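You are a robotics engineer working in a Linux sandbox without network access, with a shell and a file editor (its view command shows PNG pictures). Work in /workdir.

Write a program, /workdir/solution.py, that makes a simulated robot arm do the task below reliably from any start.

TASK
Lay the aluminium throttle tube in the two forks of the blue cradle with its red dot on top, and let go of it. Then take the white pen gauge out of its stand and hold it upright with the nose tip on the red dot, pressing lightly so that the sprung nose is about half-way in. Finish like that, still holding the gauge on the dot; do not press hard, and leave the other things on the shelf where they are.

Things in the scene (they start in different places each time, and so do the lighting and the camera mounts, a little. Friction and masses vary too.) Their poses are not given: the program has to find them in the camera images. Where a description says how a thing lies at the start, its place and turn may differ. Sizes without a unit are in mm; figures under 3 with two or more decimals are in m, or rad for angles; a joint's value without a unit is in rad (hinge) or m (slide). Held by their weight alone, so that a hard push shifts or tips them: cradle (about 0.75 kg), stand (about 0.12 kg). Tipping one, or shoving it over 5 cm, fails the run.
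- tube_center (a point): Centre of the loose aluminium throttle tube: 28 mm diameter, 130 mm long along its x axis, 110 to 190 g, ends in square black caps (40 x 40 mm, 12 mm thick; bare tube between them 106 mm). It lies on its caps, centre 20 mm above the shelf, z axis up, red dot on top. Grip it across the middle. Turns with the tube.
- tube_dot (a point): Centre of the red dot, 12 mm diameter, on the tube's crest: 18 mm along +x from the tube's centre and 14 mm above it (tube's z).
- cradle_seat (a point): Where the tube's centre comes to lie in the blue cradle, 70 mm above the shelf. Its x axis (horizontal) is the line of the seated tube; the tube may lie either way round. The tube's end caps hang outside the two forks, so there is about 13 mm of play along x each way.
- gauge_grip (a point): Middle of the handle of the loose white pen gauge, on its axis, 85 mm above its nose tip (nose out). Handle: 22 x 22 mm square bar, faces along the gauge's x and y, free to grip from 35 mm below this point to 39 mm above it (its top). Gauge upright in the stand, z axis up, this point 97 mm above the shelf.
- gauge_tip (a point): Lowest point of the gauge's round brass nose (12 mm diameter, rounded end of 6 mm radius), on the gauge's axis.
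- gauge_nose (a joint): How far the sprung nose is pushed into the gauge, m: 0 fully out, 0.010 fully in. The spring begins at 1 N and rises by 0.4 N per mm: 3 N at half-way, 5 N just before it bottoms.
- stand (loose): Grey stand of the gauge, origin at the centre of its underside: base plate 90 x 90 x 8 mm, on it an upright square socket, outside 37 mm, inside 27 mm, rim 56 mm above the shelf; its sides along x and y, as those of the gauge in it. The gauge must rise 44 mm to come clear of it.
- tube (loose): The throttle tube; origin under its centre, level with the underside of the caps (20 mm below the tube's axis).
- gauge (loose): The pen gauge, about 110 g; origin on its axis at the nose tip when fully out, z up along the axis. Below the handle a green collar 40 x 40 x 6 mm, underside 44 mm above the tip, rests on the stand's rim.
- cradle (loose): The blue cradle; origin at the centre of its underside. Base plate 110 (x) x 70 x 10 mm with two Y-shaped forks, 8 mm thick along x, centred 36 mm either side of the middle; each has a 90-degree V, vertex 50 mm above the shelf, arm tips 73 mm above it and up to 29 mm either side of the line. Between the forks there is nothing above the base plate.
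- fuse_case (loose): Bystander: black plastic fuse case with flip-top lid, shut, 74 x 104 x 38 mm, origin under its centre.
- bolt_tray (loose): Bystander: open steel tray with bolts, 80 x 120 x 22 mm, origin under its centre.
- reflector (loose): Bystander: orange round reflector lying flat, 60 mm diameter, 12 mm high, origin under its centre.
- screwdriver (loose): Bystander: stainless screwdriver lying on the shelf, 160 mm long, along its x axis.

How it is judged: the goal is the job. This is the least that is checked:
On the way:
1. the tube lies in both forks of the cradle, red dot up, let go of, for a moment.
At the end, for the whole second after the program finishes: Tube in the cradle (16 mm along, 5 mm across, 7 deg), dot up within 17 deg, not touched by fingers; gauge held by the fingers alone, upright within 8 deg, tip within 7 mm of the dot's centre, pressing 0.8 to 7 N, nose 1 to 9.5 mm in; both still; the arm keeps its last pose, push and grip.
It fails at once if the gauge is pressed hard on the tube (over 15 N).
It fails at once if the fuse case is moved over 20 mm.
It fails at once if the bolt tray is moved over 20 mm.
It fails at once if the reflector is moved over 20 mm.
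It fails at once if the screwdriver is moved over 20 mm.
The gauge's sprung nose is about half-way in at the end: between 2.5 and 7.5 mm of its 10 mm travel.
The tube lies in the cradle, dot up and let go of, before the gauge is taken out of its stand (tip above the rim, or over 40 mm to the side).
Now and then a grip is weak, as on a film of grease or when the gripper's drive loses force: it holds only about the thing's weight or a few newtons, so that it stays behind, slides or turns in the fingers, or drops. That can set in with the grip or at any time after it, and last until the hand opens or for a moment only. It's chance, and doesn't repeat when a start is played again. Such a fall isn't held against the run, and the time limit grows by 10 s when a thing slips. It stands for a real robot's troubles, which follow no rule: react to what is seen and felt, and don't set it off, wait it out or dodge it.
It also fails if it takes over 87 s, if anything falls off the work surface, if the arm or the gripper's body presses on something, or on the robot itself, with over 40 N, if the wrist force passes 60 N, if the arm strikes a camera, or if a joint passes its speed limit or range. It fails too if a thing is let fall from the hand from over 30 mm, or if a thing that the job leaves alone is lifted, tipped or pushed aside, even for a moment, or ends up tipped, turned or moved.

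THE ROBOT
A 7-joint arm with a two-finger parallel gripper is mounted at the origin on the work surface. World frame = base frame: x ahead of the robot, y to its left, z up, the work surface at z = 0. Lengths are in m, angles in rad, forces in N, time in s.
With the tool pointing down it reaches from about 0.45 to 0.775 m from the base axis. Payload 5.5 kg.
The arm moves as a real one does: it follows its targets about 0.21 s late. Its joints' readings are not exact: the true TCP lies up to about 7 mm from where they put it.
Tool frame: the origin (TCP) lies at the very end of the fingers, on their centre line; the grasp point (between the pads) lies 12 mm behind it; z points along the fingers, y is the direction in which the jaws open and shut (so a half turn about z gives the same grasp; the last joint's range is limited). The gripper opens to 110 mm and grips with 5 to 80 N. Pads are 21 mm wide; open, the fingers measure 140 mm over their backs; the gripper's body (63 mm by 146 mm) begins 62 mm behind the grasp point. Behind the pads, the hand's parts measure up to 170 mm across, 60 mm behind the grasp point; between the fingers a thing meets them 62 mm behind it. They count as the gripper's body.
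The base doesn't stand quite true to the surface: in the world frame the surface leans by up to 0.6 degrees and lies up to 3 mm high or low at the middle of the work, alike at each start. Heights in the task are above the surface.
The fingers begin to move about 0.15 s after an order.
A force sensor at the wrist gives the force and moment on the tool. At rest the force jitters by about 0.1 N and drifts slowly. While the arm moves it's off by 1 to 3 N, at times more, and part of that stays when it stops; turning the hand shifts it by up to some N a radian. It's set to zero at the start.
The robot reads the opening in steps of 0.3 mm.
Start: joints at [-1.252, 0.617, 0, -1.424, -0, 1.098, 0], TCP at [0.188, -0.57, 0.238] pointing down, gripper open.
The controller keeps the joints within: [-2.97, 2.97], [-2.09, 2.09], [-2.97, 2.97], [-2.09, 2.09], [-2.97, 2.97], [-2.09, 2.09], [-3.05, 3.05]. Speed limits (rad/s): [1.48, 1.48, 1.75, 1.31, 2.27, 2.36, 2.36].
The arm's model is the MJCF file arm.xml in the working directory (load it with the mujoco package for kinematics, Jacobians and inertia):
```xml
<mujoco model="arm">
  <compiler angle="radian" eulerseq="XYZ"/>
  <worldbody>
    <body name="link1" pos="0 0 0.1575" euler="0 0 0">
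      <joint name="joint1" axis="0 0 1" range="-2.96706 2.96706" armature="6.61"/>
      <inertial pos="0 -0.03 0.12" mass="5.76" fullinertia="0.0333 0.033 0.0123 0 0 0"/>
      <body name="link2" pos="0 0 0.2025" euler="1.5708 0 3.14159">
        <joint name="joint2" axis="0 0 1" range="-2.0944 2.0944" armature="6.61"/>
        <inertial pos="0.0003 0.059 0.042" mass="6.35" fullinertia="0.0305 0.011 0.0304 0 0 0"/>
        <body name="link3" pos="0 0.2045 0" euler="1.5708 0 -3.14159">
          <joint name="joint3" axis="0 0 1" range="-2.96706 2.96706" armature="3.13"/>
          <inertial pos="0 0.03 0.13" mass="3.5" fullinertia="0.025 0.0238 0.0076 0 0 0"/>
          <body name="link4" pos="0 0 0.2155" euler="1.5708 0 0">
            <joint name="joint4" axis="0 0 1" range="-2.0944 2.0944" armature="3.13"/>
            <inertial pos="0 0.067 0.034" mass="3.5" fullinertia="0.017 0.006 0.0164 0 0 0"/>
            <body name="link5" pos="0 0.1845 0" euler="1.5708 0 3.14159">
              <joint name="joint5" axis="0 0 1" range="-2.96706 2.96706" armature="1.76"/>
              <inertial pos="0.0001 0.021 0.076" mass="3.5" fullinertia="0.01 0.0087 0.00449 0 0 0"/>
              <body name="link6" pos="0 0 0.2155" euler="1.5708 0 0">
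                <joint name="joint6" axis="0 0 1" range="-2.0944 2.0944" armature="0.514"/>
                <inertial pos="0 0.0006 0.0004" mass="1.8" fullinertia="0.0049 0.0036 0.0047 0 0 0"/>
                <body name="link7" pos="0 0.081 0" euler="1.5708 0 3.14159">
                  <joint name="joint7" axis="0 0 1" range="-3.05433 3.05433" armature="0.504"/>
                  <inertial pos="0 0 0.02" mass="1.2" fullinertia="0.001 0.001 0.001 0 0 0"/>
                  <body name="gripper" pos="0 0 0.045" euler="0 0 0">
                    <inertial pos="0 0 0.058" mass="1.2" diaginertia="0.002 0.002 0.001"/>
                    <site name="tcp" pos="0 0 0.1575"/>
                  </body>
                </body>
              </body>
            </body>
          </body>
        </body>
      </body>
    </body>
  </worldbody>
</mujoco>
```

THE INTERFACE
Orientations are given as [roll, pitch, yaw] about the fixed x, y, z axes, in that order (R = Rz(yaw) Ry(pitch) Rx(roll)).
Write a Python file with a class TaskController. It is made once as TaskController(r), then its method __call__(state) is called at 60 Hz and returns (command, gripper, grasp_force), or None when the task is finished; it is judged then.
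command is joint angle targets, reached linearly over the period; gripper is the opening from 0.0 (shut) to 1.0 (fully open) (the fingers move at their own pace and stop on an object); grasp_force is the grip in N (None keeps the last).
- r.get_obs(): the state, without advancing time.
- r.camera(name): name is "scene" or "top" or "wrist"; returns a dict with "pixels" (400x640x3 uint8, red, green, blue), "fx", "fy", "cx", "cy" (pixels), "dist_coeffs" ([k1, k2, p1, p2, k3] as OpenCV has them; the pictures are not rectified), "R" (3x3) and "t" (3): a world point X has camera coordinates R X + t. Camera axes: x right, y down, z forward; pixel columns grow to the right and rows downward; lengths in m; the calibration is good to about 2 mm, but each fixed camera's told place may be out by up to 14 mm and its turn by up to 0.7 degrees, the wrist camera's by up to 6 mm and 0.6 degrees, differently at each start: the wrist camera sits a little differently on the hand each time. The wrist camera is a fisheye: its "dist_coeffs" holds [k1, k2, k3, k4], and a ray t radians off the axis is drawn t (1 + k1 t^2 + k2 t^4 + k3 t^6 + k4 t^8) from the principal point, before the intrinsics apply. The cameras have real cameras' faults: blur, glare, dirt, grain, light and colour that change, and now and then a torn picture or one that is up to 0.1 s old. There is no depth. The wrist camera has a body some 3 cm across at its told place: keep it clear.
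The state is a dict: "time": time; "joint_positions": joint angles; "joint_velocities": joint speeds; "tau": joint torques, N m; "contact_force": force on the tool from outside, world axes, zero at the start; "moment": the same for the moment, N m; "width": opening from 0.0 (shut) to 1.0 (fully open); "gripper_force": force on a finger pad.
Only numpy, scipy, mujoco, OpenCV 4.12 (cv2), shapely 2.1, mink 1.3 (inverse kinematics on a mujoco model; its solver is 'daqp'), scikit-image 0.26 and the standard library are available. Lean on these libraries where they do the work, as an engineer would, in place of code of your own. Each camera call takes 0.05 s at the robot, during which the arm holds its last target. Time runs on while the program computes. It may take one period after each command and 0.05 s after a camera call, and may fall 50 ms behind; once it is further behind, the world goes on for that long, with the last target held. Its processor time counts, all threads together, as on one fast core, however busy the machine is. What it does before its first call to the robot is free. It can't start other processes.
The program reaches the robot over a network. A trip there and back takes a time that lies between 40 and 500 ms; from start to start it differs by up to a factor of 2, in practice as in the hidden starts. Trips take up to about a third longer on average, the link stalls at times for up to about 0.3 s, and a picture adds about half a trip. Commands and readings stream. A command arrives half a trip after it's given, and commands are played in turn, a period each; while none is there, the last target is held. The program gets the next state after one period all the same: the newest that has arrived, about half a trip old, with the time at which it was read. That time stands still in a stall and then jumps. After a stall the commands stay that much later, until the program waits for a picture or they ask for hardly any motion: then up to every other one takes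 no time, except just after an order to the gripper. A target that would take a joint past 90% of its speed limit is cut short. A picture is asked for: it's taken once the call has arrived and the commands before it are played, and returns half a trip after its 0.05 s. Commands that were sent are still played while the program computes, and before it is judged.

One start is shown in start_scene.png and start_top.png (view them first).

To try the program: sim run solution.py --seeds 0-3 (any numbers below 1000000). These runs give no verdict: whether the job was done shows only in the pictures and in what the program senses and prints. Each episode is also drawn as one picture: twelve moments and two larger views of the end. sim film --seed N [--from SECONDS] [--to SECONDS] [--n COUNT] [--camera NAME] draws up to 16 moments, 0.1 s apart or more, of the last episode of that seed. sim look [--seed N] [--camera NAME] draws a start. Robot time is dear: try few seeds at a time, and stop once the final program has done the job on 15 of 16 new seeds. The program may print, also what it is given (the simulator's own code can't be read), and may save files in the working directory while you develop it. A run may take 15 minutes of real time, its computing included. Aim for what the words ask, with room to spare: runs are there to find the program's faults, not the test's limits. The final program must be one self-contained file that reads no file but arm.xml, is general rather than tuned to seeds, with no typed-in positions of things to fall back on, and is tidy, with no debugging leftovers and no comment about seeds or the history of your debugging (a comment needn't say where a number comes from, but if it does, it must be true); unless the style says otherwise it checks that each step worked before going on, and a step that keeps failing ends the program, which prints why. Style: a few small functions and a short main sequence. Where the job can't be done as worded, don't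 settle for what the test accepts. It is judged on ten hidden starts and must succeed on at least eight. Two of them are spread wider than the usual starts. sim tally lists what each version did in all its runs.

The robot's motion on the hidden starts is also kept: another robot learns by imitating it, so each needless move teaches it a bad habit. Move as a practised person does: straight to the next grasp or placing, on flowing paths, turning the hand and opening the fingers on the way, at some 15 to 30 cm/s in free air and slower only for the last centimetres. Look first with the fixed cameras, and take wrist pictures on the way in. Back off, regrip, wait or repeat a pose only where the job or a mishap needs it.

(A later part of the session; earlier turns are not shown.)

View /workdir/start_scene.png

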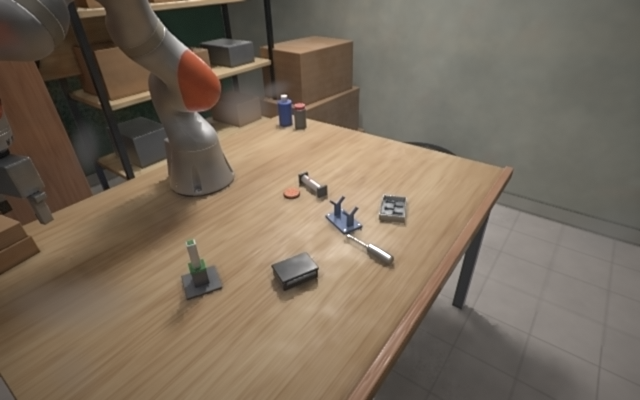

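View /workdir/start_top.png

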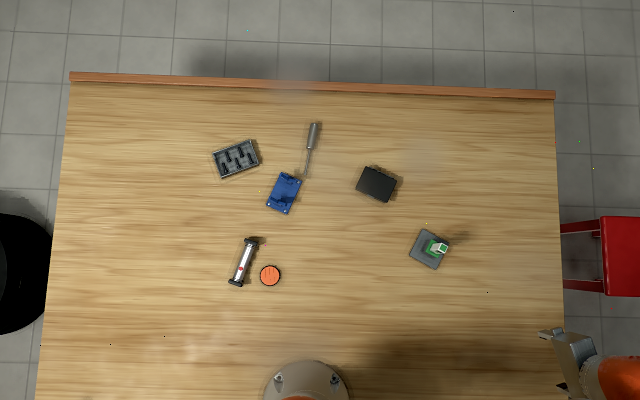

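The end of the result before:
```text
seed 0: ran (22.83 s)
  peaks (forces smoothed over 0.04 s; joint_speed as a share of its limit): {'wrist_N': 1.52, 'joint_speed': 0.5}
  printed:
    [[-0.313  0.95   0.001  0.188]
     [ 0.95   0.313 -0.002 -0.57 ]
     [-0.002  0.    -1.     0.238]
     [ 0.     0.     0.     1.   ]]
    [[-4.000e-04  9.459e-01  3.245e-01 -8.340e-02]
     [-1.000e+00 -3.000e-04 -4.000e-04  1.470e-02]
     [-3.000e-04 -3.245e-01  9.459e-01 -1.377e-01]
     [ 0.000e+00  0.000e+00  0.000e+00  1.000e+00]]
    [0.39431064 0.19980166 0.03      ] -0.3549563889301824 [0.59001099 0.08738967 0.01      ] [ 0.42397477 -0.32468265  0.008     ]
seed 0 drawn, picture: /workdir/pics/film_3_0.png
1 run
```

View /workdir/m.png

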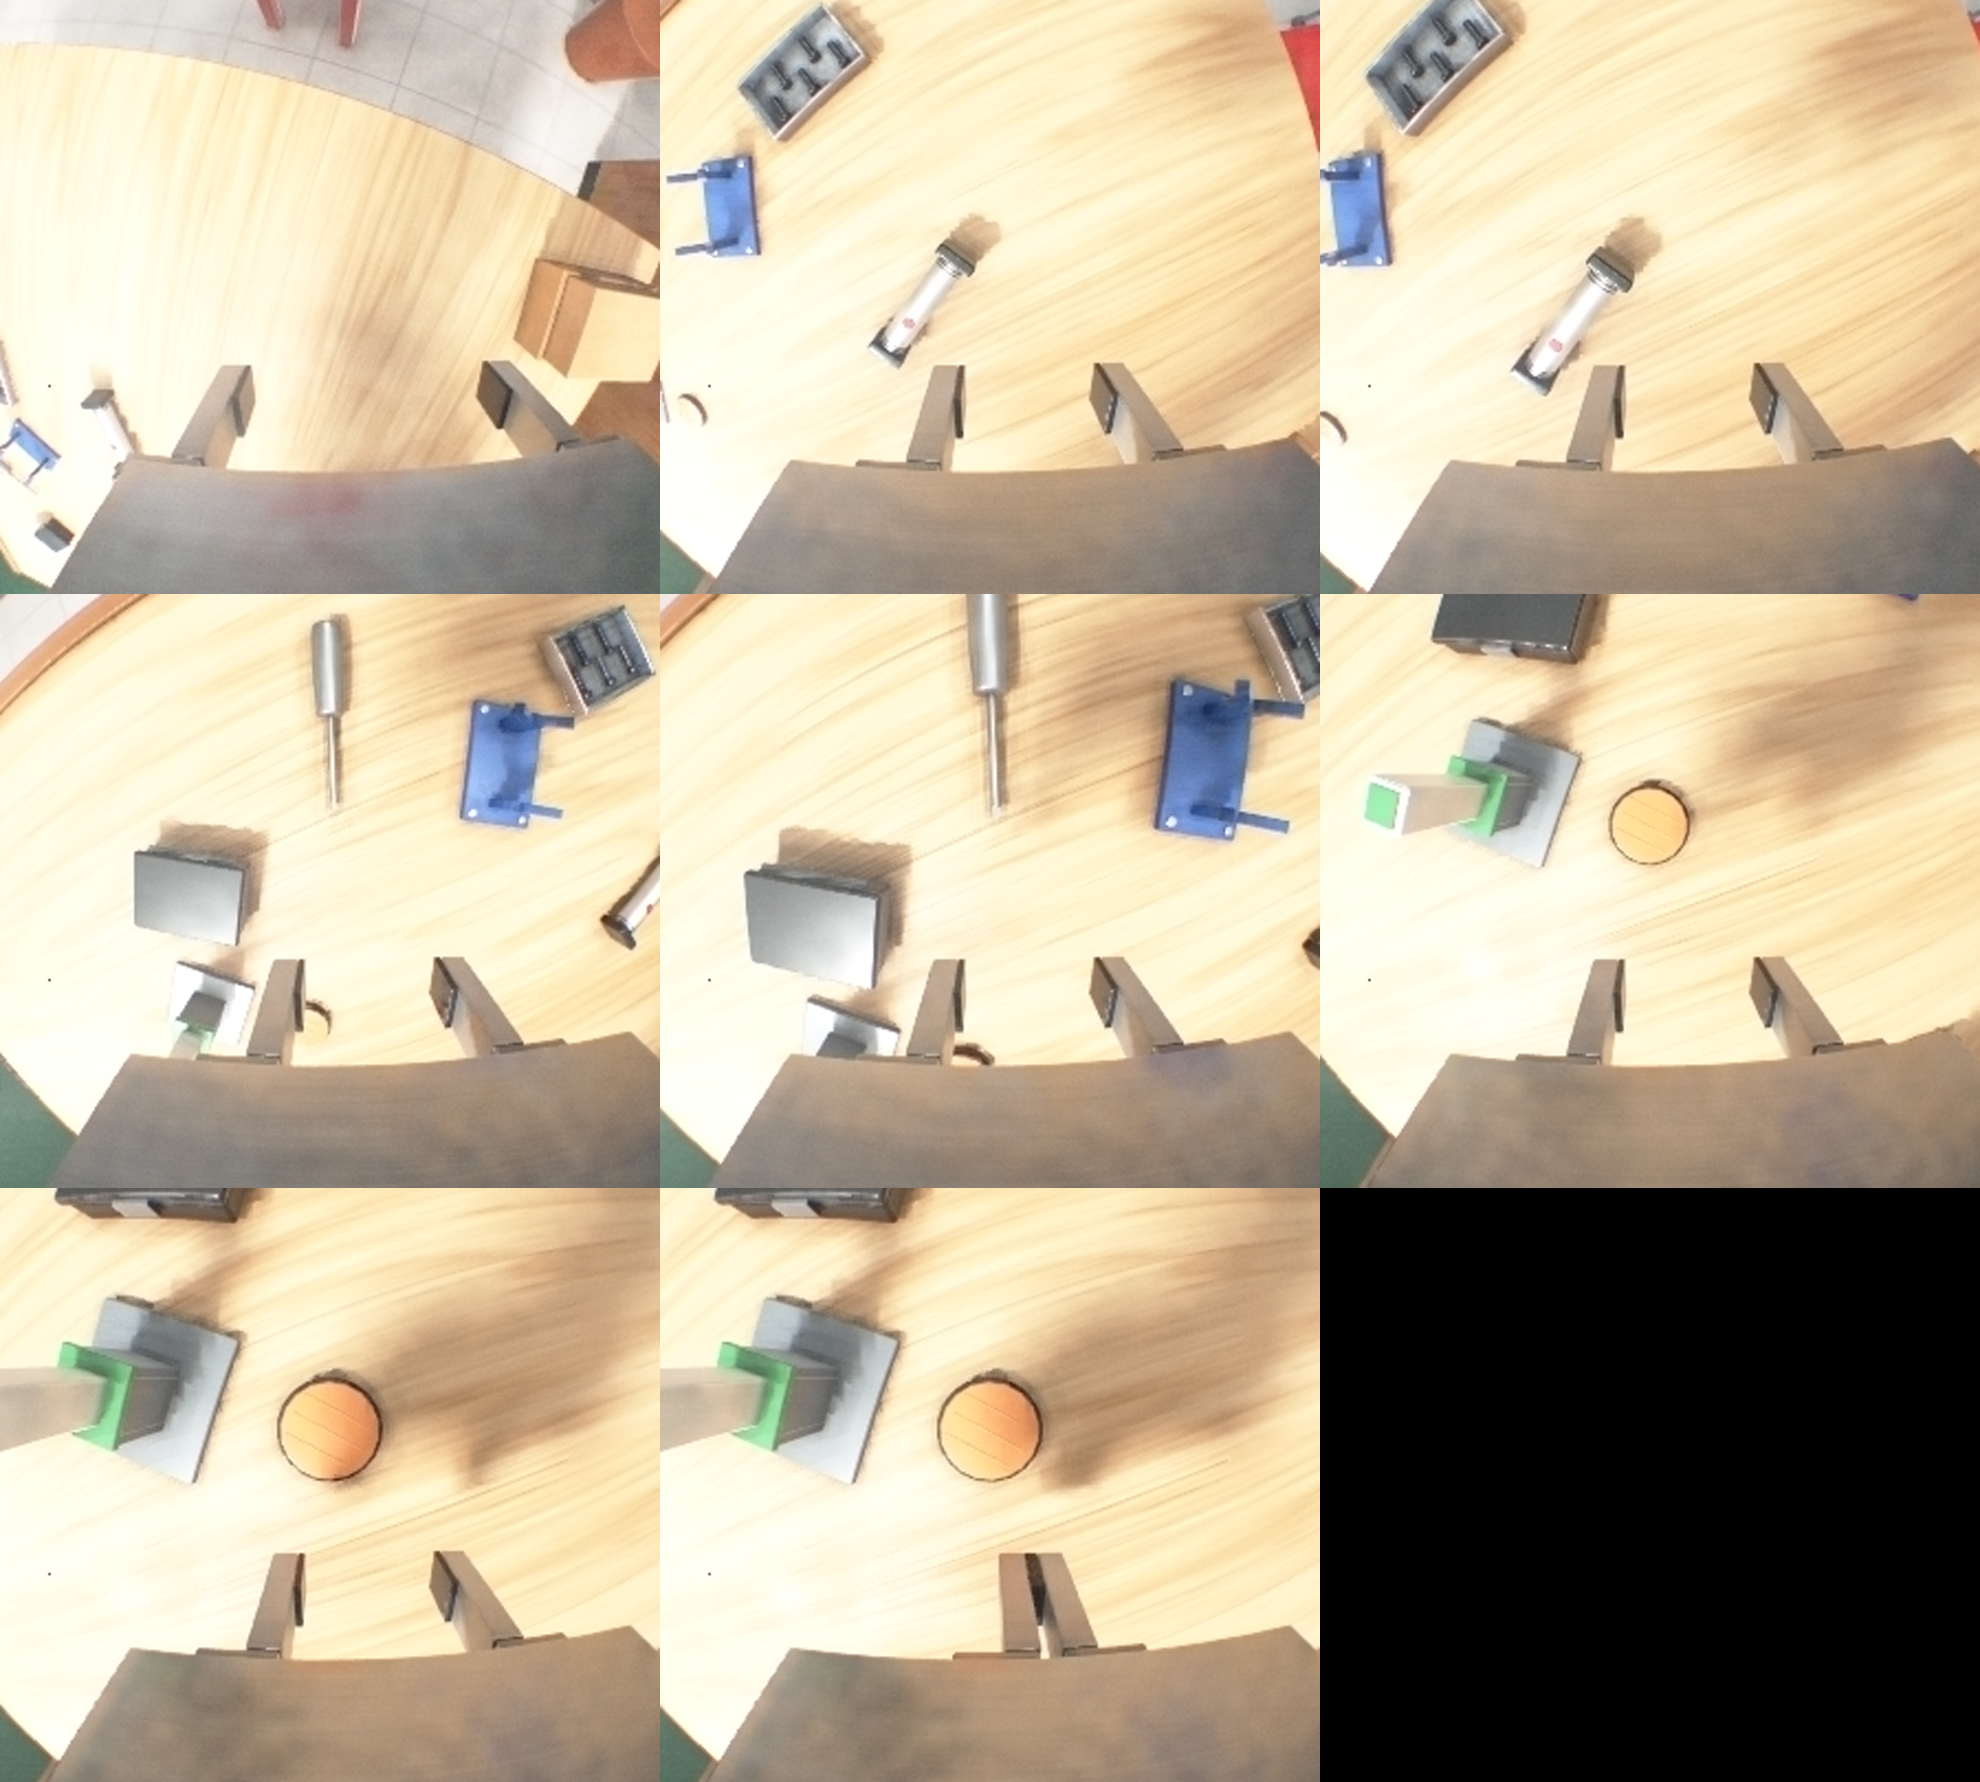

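```bash
cd /workdir; python -c "import matplotlib; print(matplotlib.__version__)"; cat > dev/plot.py <<'E'
import cv2,numpy as np
def plot(t,series,fn='p.png',W=1800,H=260):
    out=[]
    for name,Y in series:
        Y=np.asarray(Y,float).reshape(len(t),-1); im=np.full((H,W,3),255,np.uint8)
        lo,hi=np.nanmin(Y),np.nanmax(Y)+1e-9
        X=60+(np.asarray(t)-t[0])/(t[-1]-t[0])*(W-70)
        for s in range(int(np.ceil(t[0])),int(t[-1])+1):
            x=int(60+(s-t[0])/(t[-1]-t[0])*(W-70)); cv2.line(im,(x,0),(x,H),(225,)*3); cv2.putText(im,str(s),(x,H-2),0,.4,(0,0,0))
        for v in np.linspace(lo,hi,6):
            y=int(H-15-(v-lo)/(hi-lo)*(H-30)); cv2.line(im,(60,y),(W,y),(225,)*3); cv2.putText(im,'%.3g'%v,(0,y),0,.4,(0,0,0))
        for k in range(Y.shape[1]):
            cv2.polylines(im,[np.c_[X,H-15-(Y[:,k]-lo)/(hi-lo)*(H-30)].astype(np.int32)],False,[(0,0,220),(0,150,0),(220,0,0),(0,0,0),(200,0,200),(0,180,180),(150,150,0)][k%7],1,cv2.LINE_AA)
        cv2.putText(im,name,(70,12),0,.5,(0,0,0)); out.append(im)
    cv2.imwrite(fn,np.vstack(out))
E
cat > dev/a1.py <<'E'
import pickle,cv2,numpy as np,mujoco
from plot import plot
log,p=pickle.load(open('data/p1.pkl','rb'))
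m=mujoco.MjModel.from_xml_path('arm.xml'); d=mujoco.MjData(m)
def fk(q): d.qpos[:]=q; mujoco.mj_kinematics(m,d); return d.site_xpos[0].copy()
t=np.array([s['time'] for s,q in log]); P=np.array([fk(s['joint_positions']) for s,q in log]); C=np.array([fk(q) for s,q in log])
plot(t,[('F',[s['contact_force'] for s,q in log]),('M',[s['moment'] for s,q in log]),('z',np.c_[P[:,2],C[:,2]]),('err mm',np.clip((P-C)*1e3,-2,2)),('w',[s['width'] for s,q in log])])
print(np.round(np.diff(t)[:80],3))
a=[cv2.resize(p[i][1]['pixels'][210:290,240:440,::-1],None,fx=9,fy=9,interpolation=cv2.INTER_CUBIC) for i in (0,6)]
a.append(cv2.resize(pickle.load(open('data/p0_1.pkl','rb'))['wrist']['pixels'][210:290,240:440,::-1],None,fx=9,fy=9,interpolation=cv2.INTER_CUBIC))
cv2.imwrite('z.png',np.vstack(a))
for _,w,s in p:
    d.qpos[:]=s['joint_positions']; mujoco.mj_kinematics(m,d); R=d.site_xmat[0].reshape(3,3)
    print(s['time'],s['width'],(R.T@(-w['R'].T@w['t']-d.site_xpos[0])*1e3).round(2),(w['R']@R)[2].round(4))
E
python dev/a1.py
```

View /workdir/p.png

View /workdir/z.png

```text
[0.5   0.025 0.008 0.025 0.017 0.017 0.017 0.017 0.017 0.017 0.008 0.025
 0.017 0.017 0.017 0.017 0.017 0.017 0.017 0.017 0.017 0.008 0.025 0.017
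 0.017 0.017 0.017 0.017 0.017 0.017 0.017 0.017 0.017 0.017 0.017 0.017
 0.017 0.008 0.025 0.017 0.017 0.017 0.017 0.017 0.017 0.017 0.017 0.017
 0.017 0.017 0.017 0.008 0.017 0.025 0.017 0.017 0.017 0.017 0.017 0.017
 0.017 0.017 0.017 0.017 0.017 0.017 0.017 0.017 0.017 0.017 0.017 0.017
 0.017 0.017 0.017 0.017 0.017 0.017 0.017 0.008]
0.4917 0.9999004524886879 [ -83.45   14.67 -137.73] [ 3.245e-01 -4.000e-04  9.459e-01]
3.1917 0.5495203619909502 [ -83.42   14.51 -137.74] [ 3.245e-01 -3.000e-04  9.459e-01]
4.5833 0.5495203619909502 [ -83.45   14.68 -137.96] [ 3.245e-01 -4.000e-04  9.459e-01]
8.5917 0.5495203619909502 [ -83.45   14.58 -137.73] [ 3.245e-01 -4.000e-04  9.459e-01]
9.975 0.5495203619909502 [ -83.45   14.68 -138.04] [ 3.246e-01 -4.000e-04  9.459e-01]
11.9917 0.5495203619909502 [ -84.01   14.62 -137.69] [ 3.245e-01 -4.000e-04  9.459e-01]
13.3833 0.5495203619909502 [ -83.45   14.68 -138.01] [ 3.246e-01 -5.000e-04  9.459e-01]
21.4583 0.002832579185520362 [ -83.45   14.67 -137.73] [ 3.245e-01 -4.000e-04  9.459e-01]
Traceback (most recent call last):
  File "<string>", line 1, in <module>
    import matplotlib; print(matplotlib.__version__)
    ^^^^^^^^^^^^^^^^^
ModuleNotFoundError: No module named 'matplotlib'
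```

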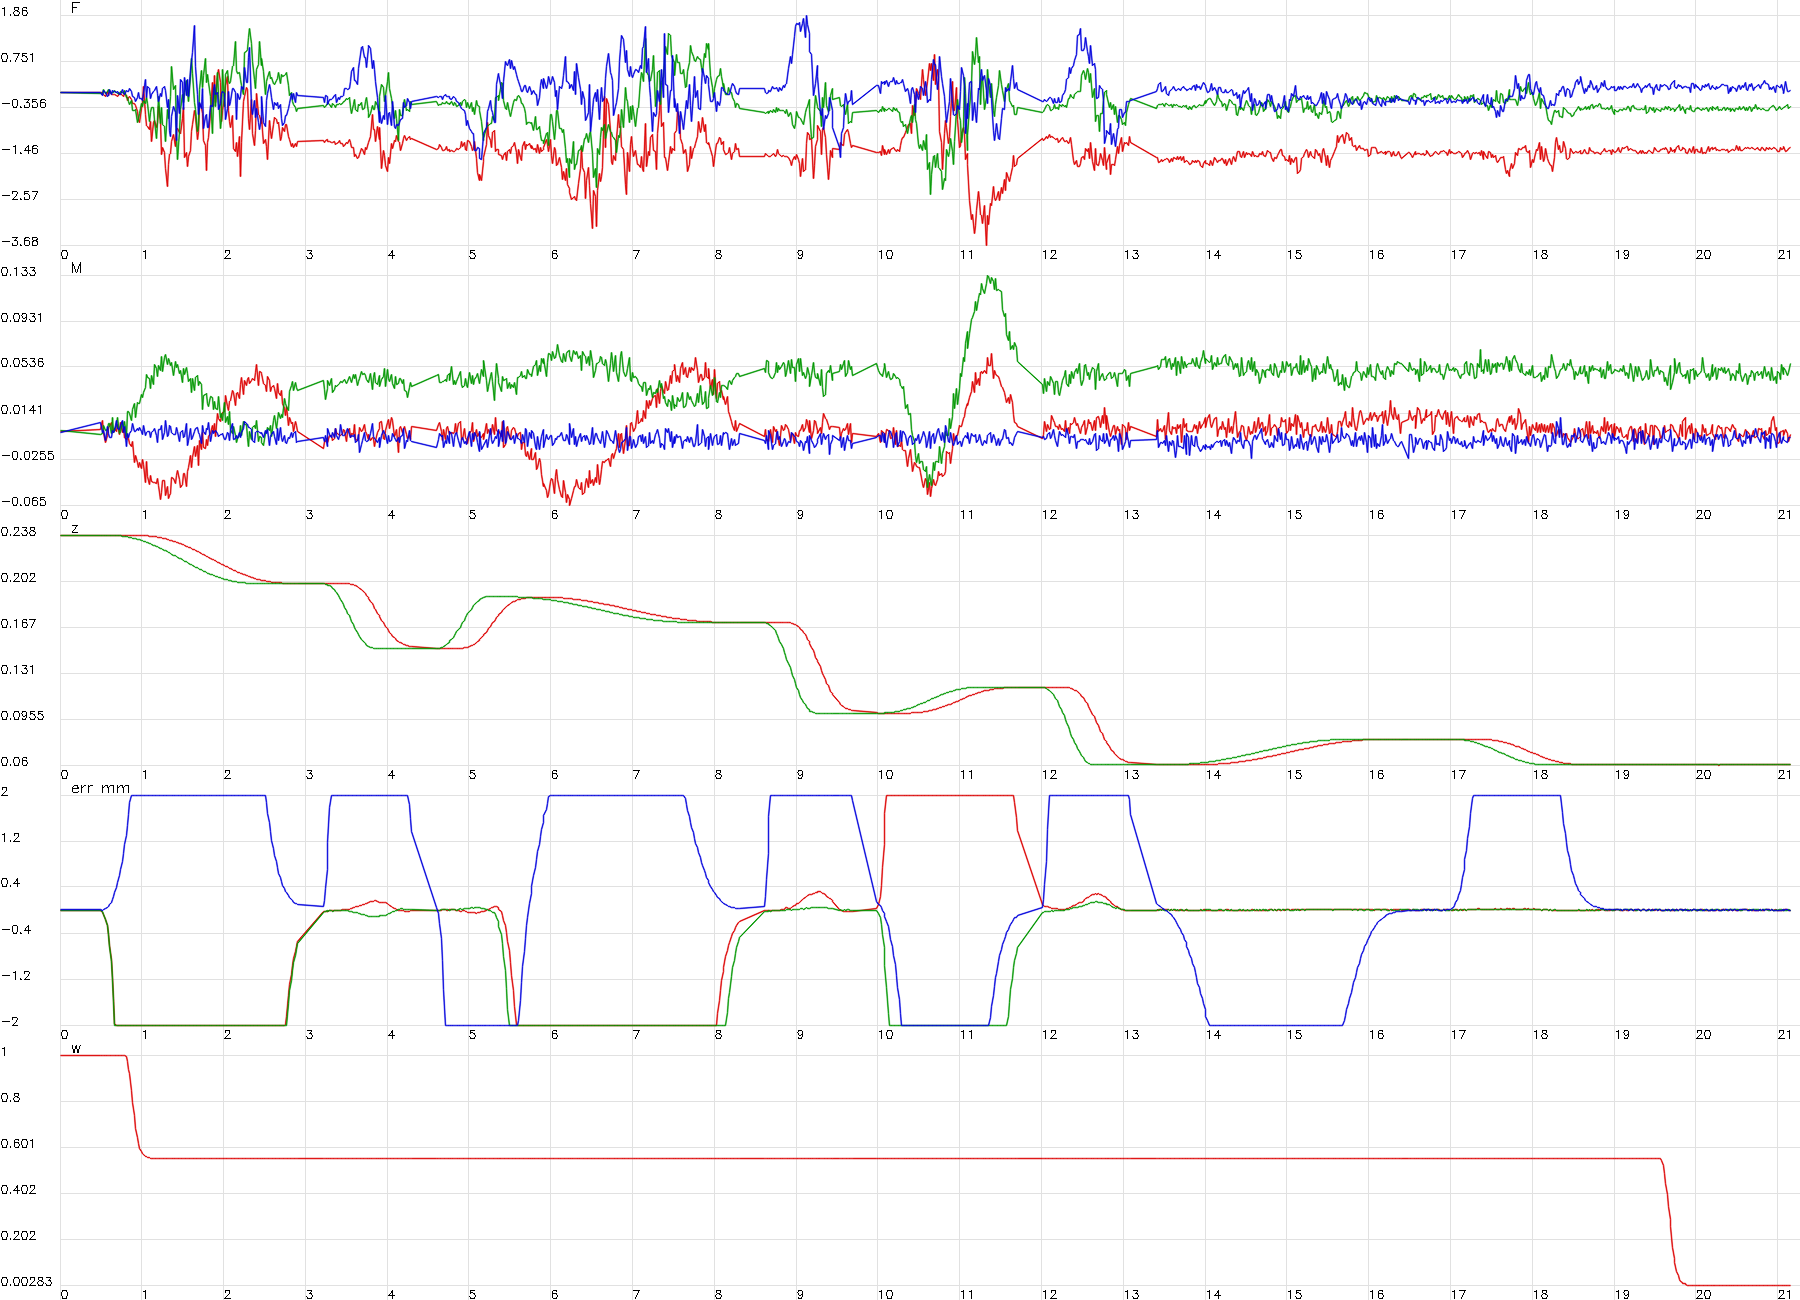

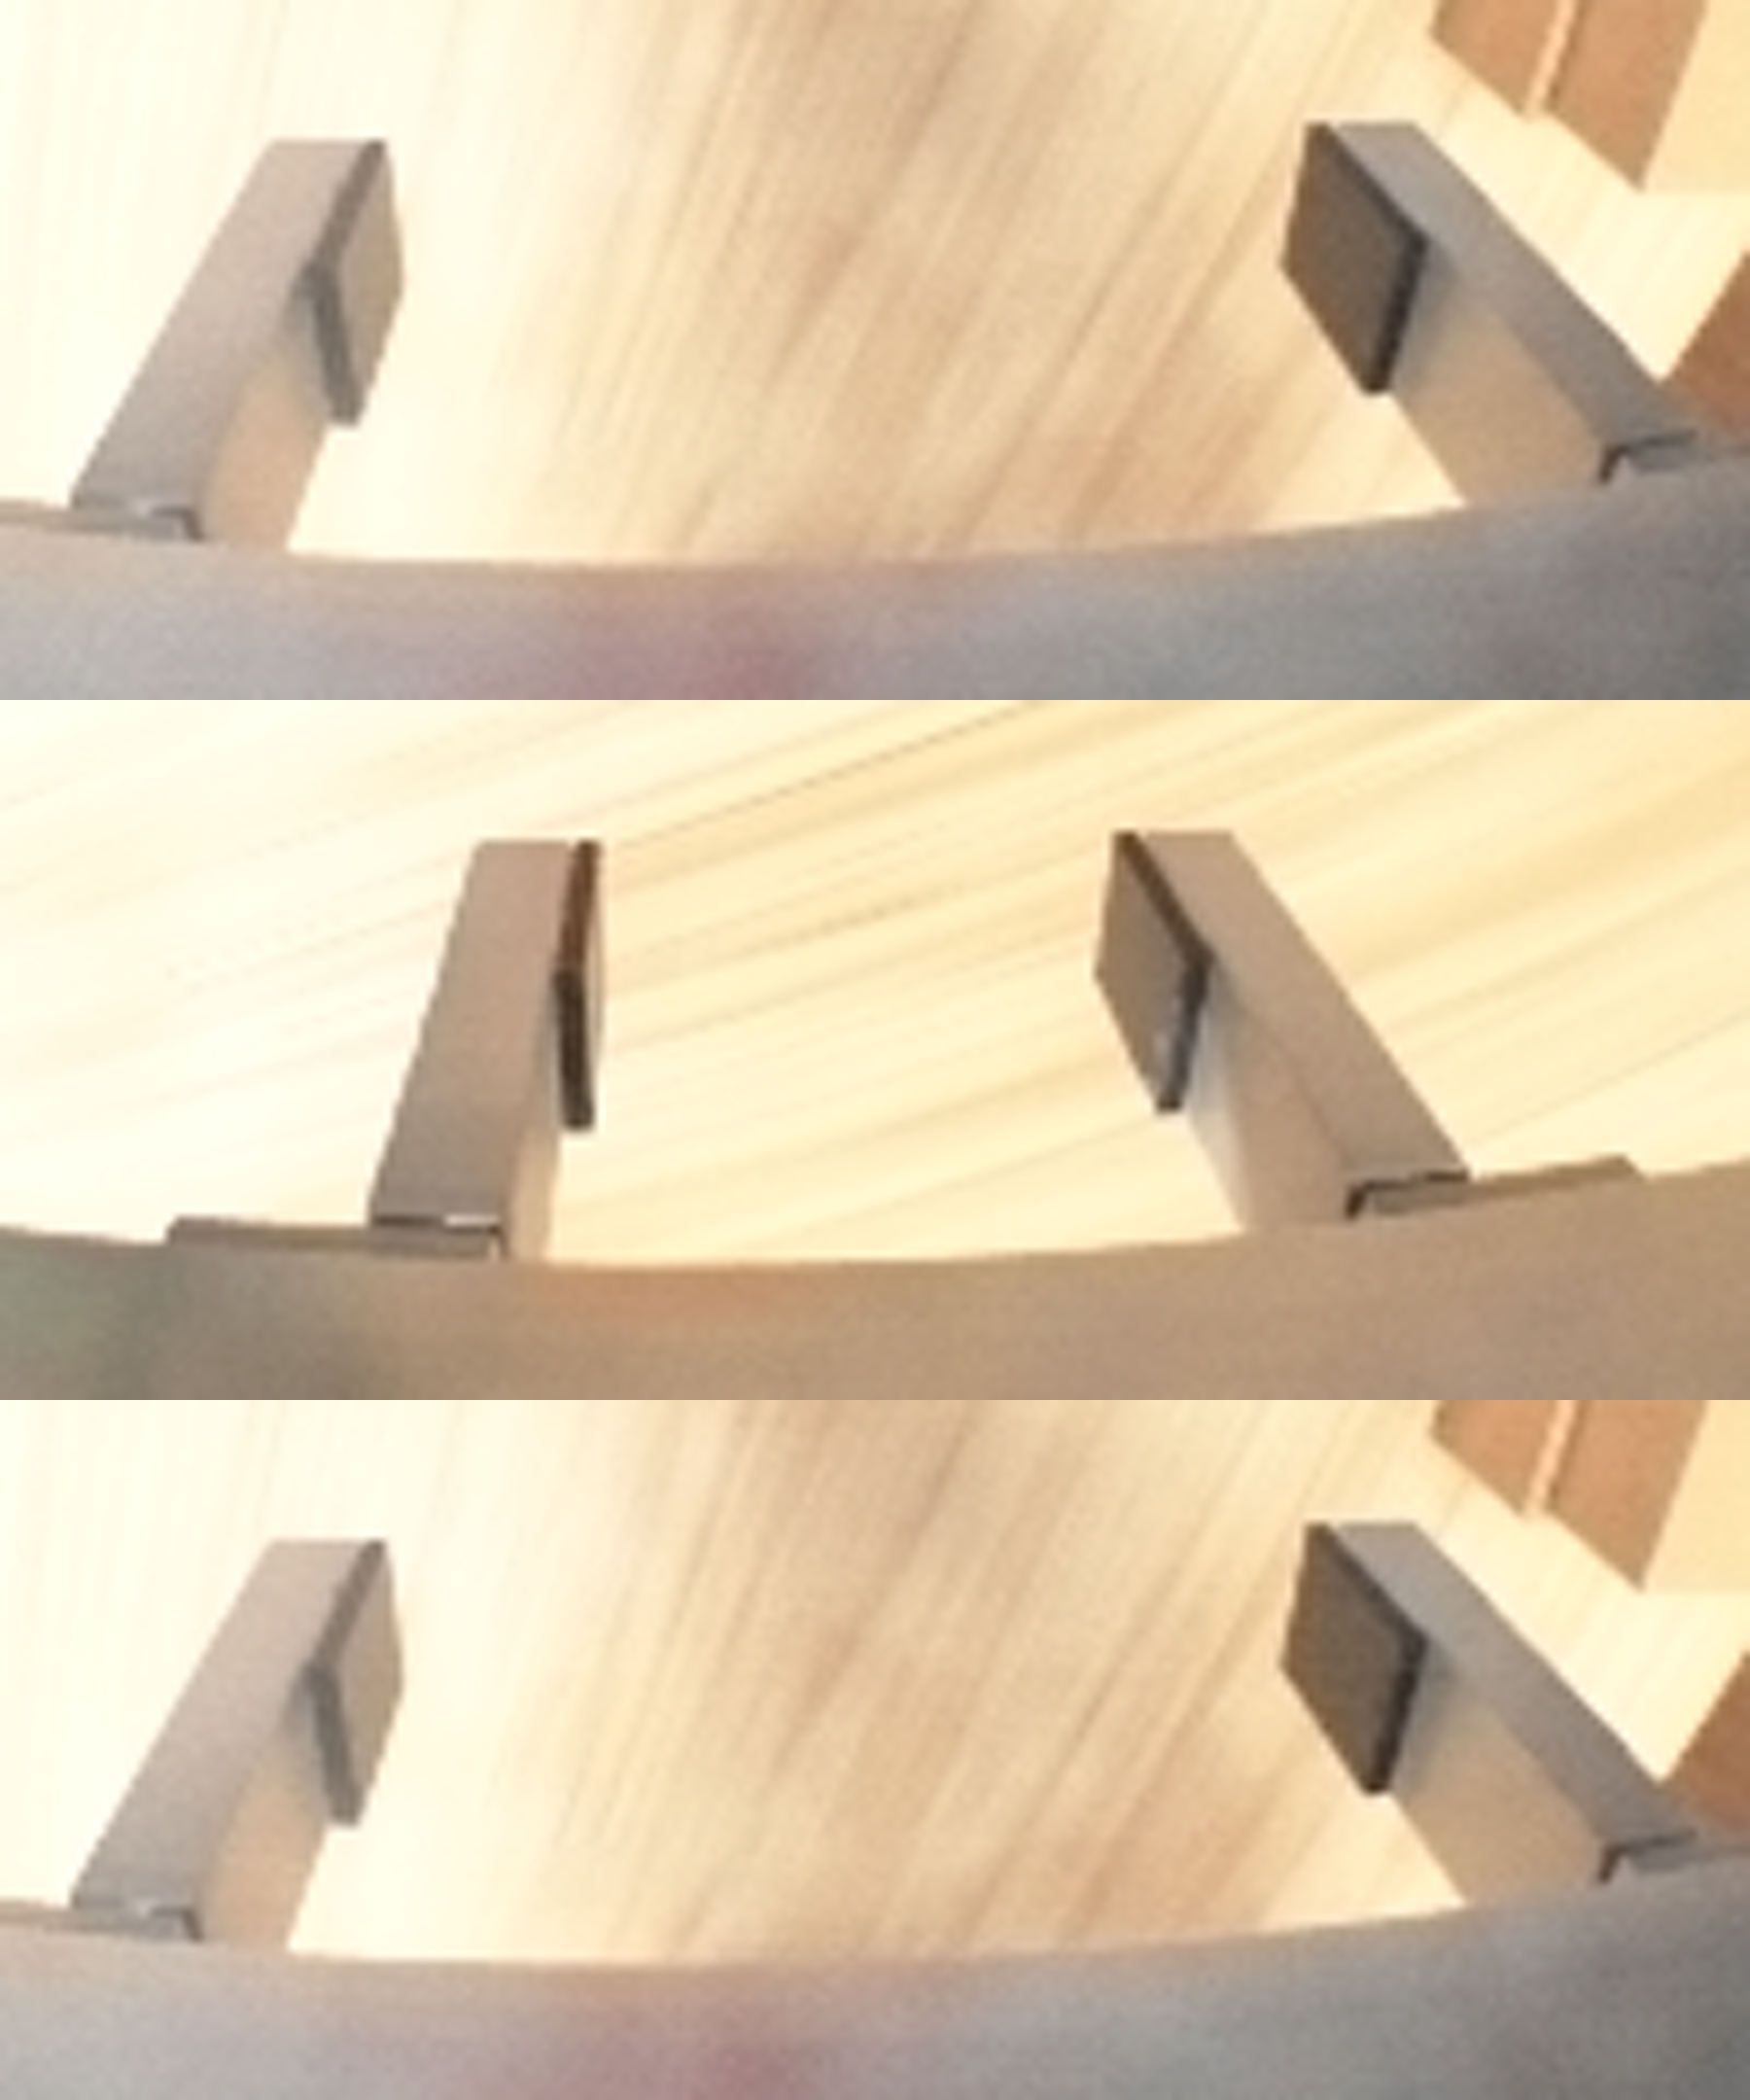

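```bash
cd /workdir; python -c "
import mujoco; print(mujoco.__version__); print(mujoco.mj_multiRay.__doc__)"
mkdir -p looks; for s in $(seq 0 39); do for c in top wrist; do f=$(sim look --seed $s --camera $c | awk '{print $2}'); mv $f looks/${c}_$s.png; done; done; ls looks | wc -l
python -c "
import cv2,numpy as np
im=[cv2.imread(f'looks/wrist_{i}.png')[190:400,140:540] for i in range(0,30)]
cv2.imwrite('m.png',np.vstack([np.hstack(im[i:i+5]) for i in range(0,30,5)]))
im=[cv2.imread(f'looks/top_{i}.png')[70:350,120:520] for i in range(16,40)]
cv2.imwrite('z.png',np.vstack([np.hstack(im[i:i+4]) for i in range(0,24,4)]))"
```

View /workdir/m.png

View /workdir/z.png

```text
3.10.0
mj_multiRay(m: mujoco._structs.MjModel, d: mujoco._structs.MjData, pnt: typing.Annotated[numpy.typing.NDArray[numpy.float64], "[3, 1]"], vec: typing.Annotated[numpy.typing.NDArray[numpy.float64], "[m, 1]"], geomgroup: typing.Annotated[numpy.typing.NDArray[numpy.uint8], "[6, 1]"] | None, flg_static: bool, bodyexclude: typing.SupportsInt | typing.SupportsIndex, geomid: typing.Annotated[numpy.typing.NDArray[numpy.int32], "[m, 1]", "flags.writeable"], dist: typing.Annotated[numpy.typing.NDArray[numpy.float64], "[m, 1]", "flags.writeable"], normal: typing.Annotated[numpy.typing.NDArray[numpy.float64], "[m, 1]", "flags.writeable"] | None, nray: typing.SupportsInt | typing.SupportsIndex, cutoff: typing.SupportsFloat | typing.SupportsIndex) -> None

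Intersect multiple rays emanating from a single point, compute normals if given. Similar semantics to mj_ray, but vec, normal and dist are arrays. Geoms further than cutoff are ignored.

80
```

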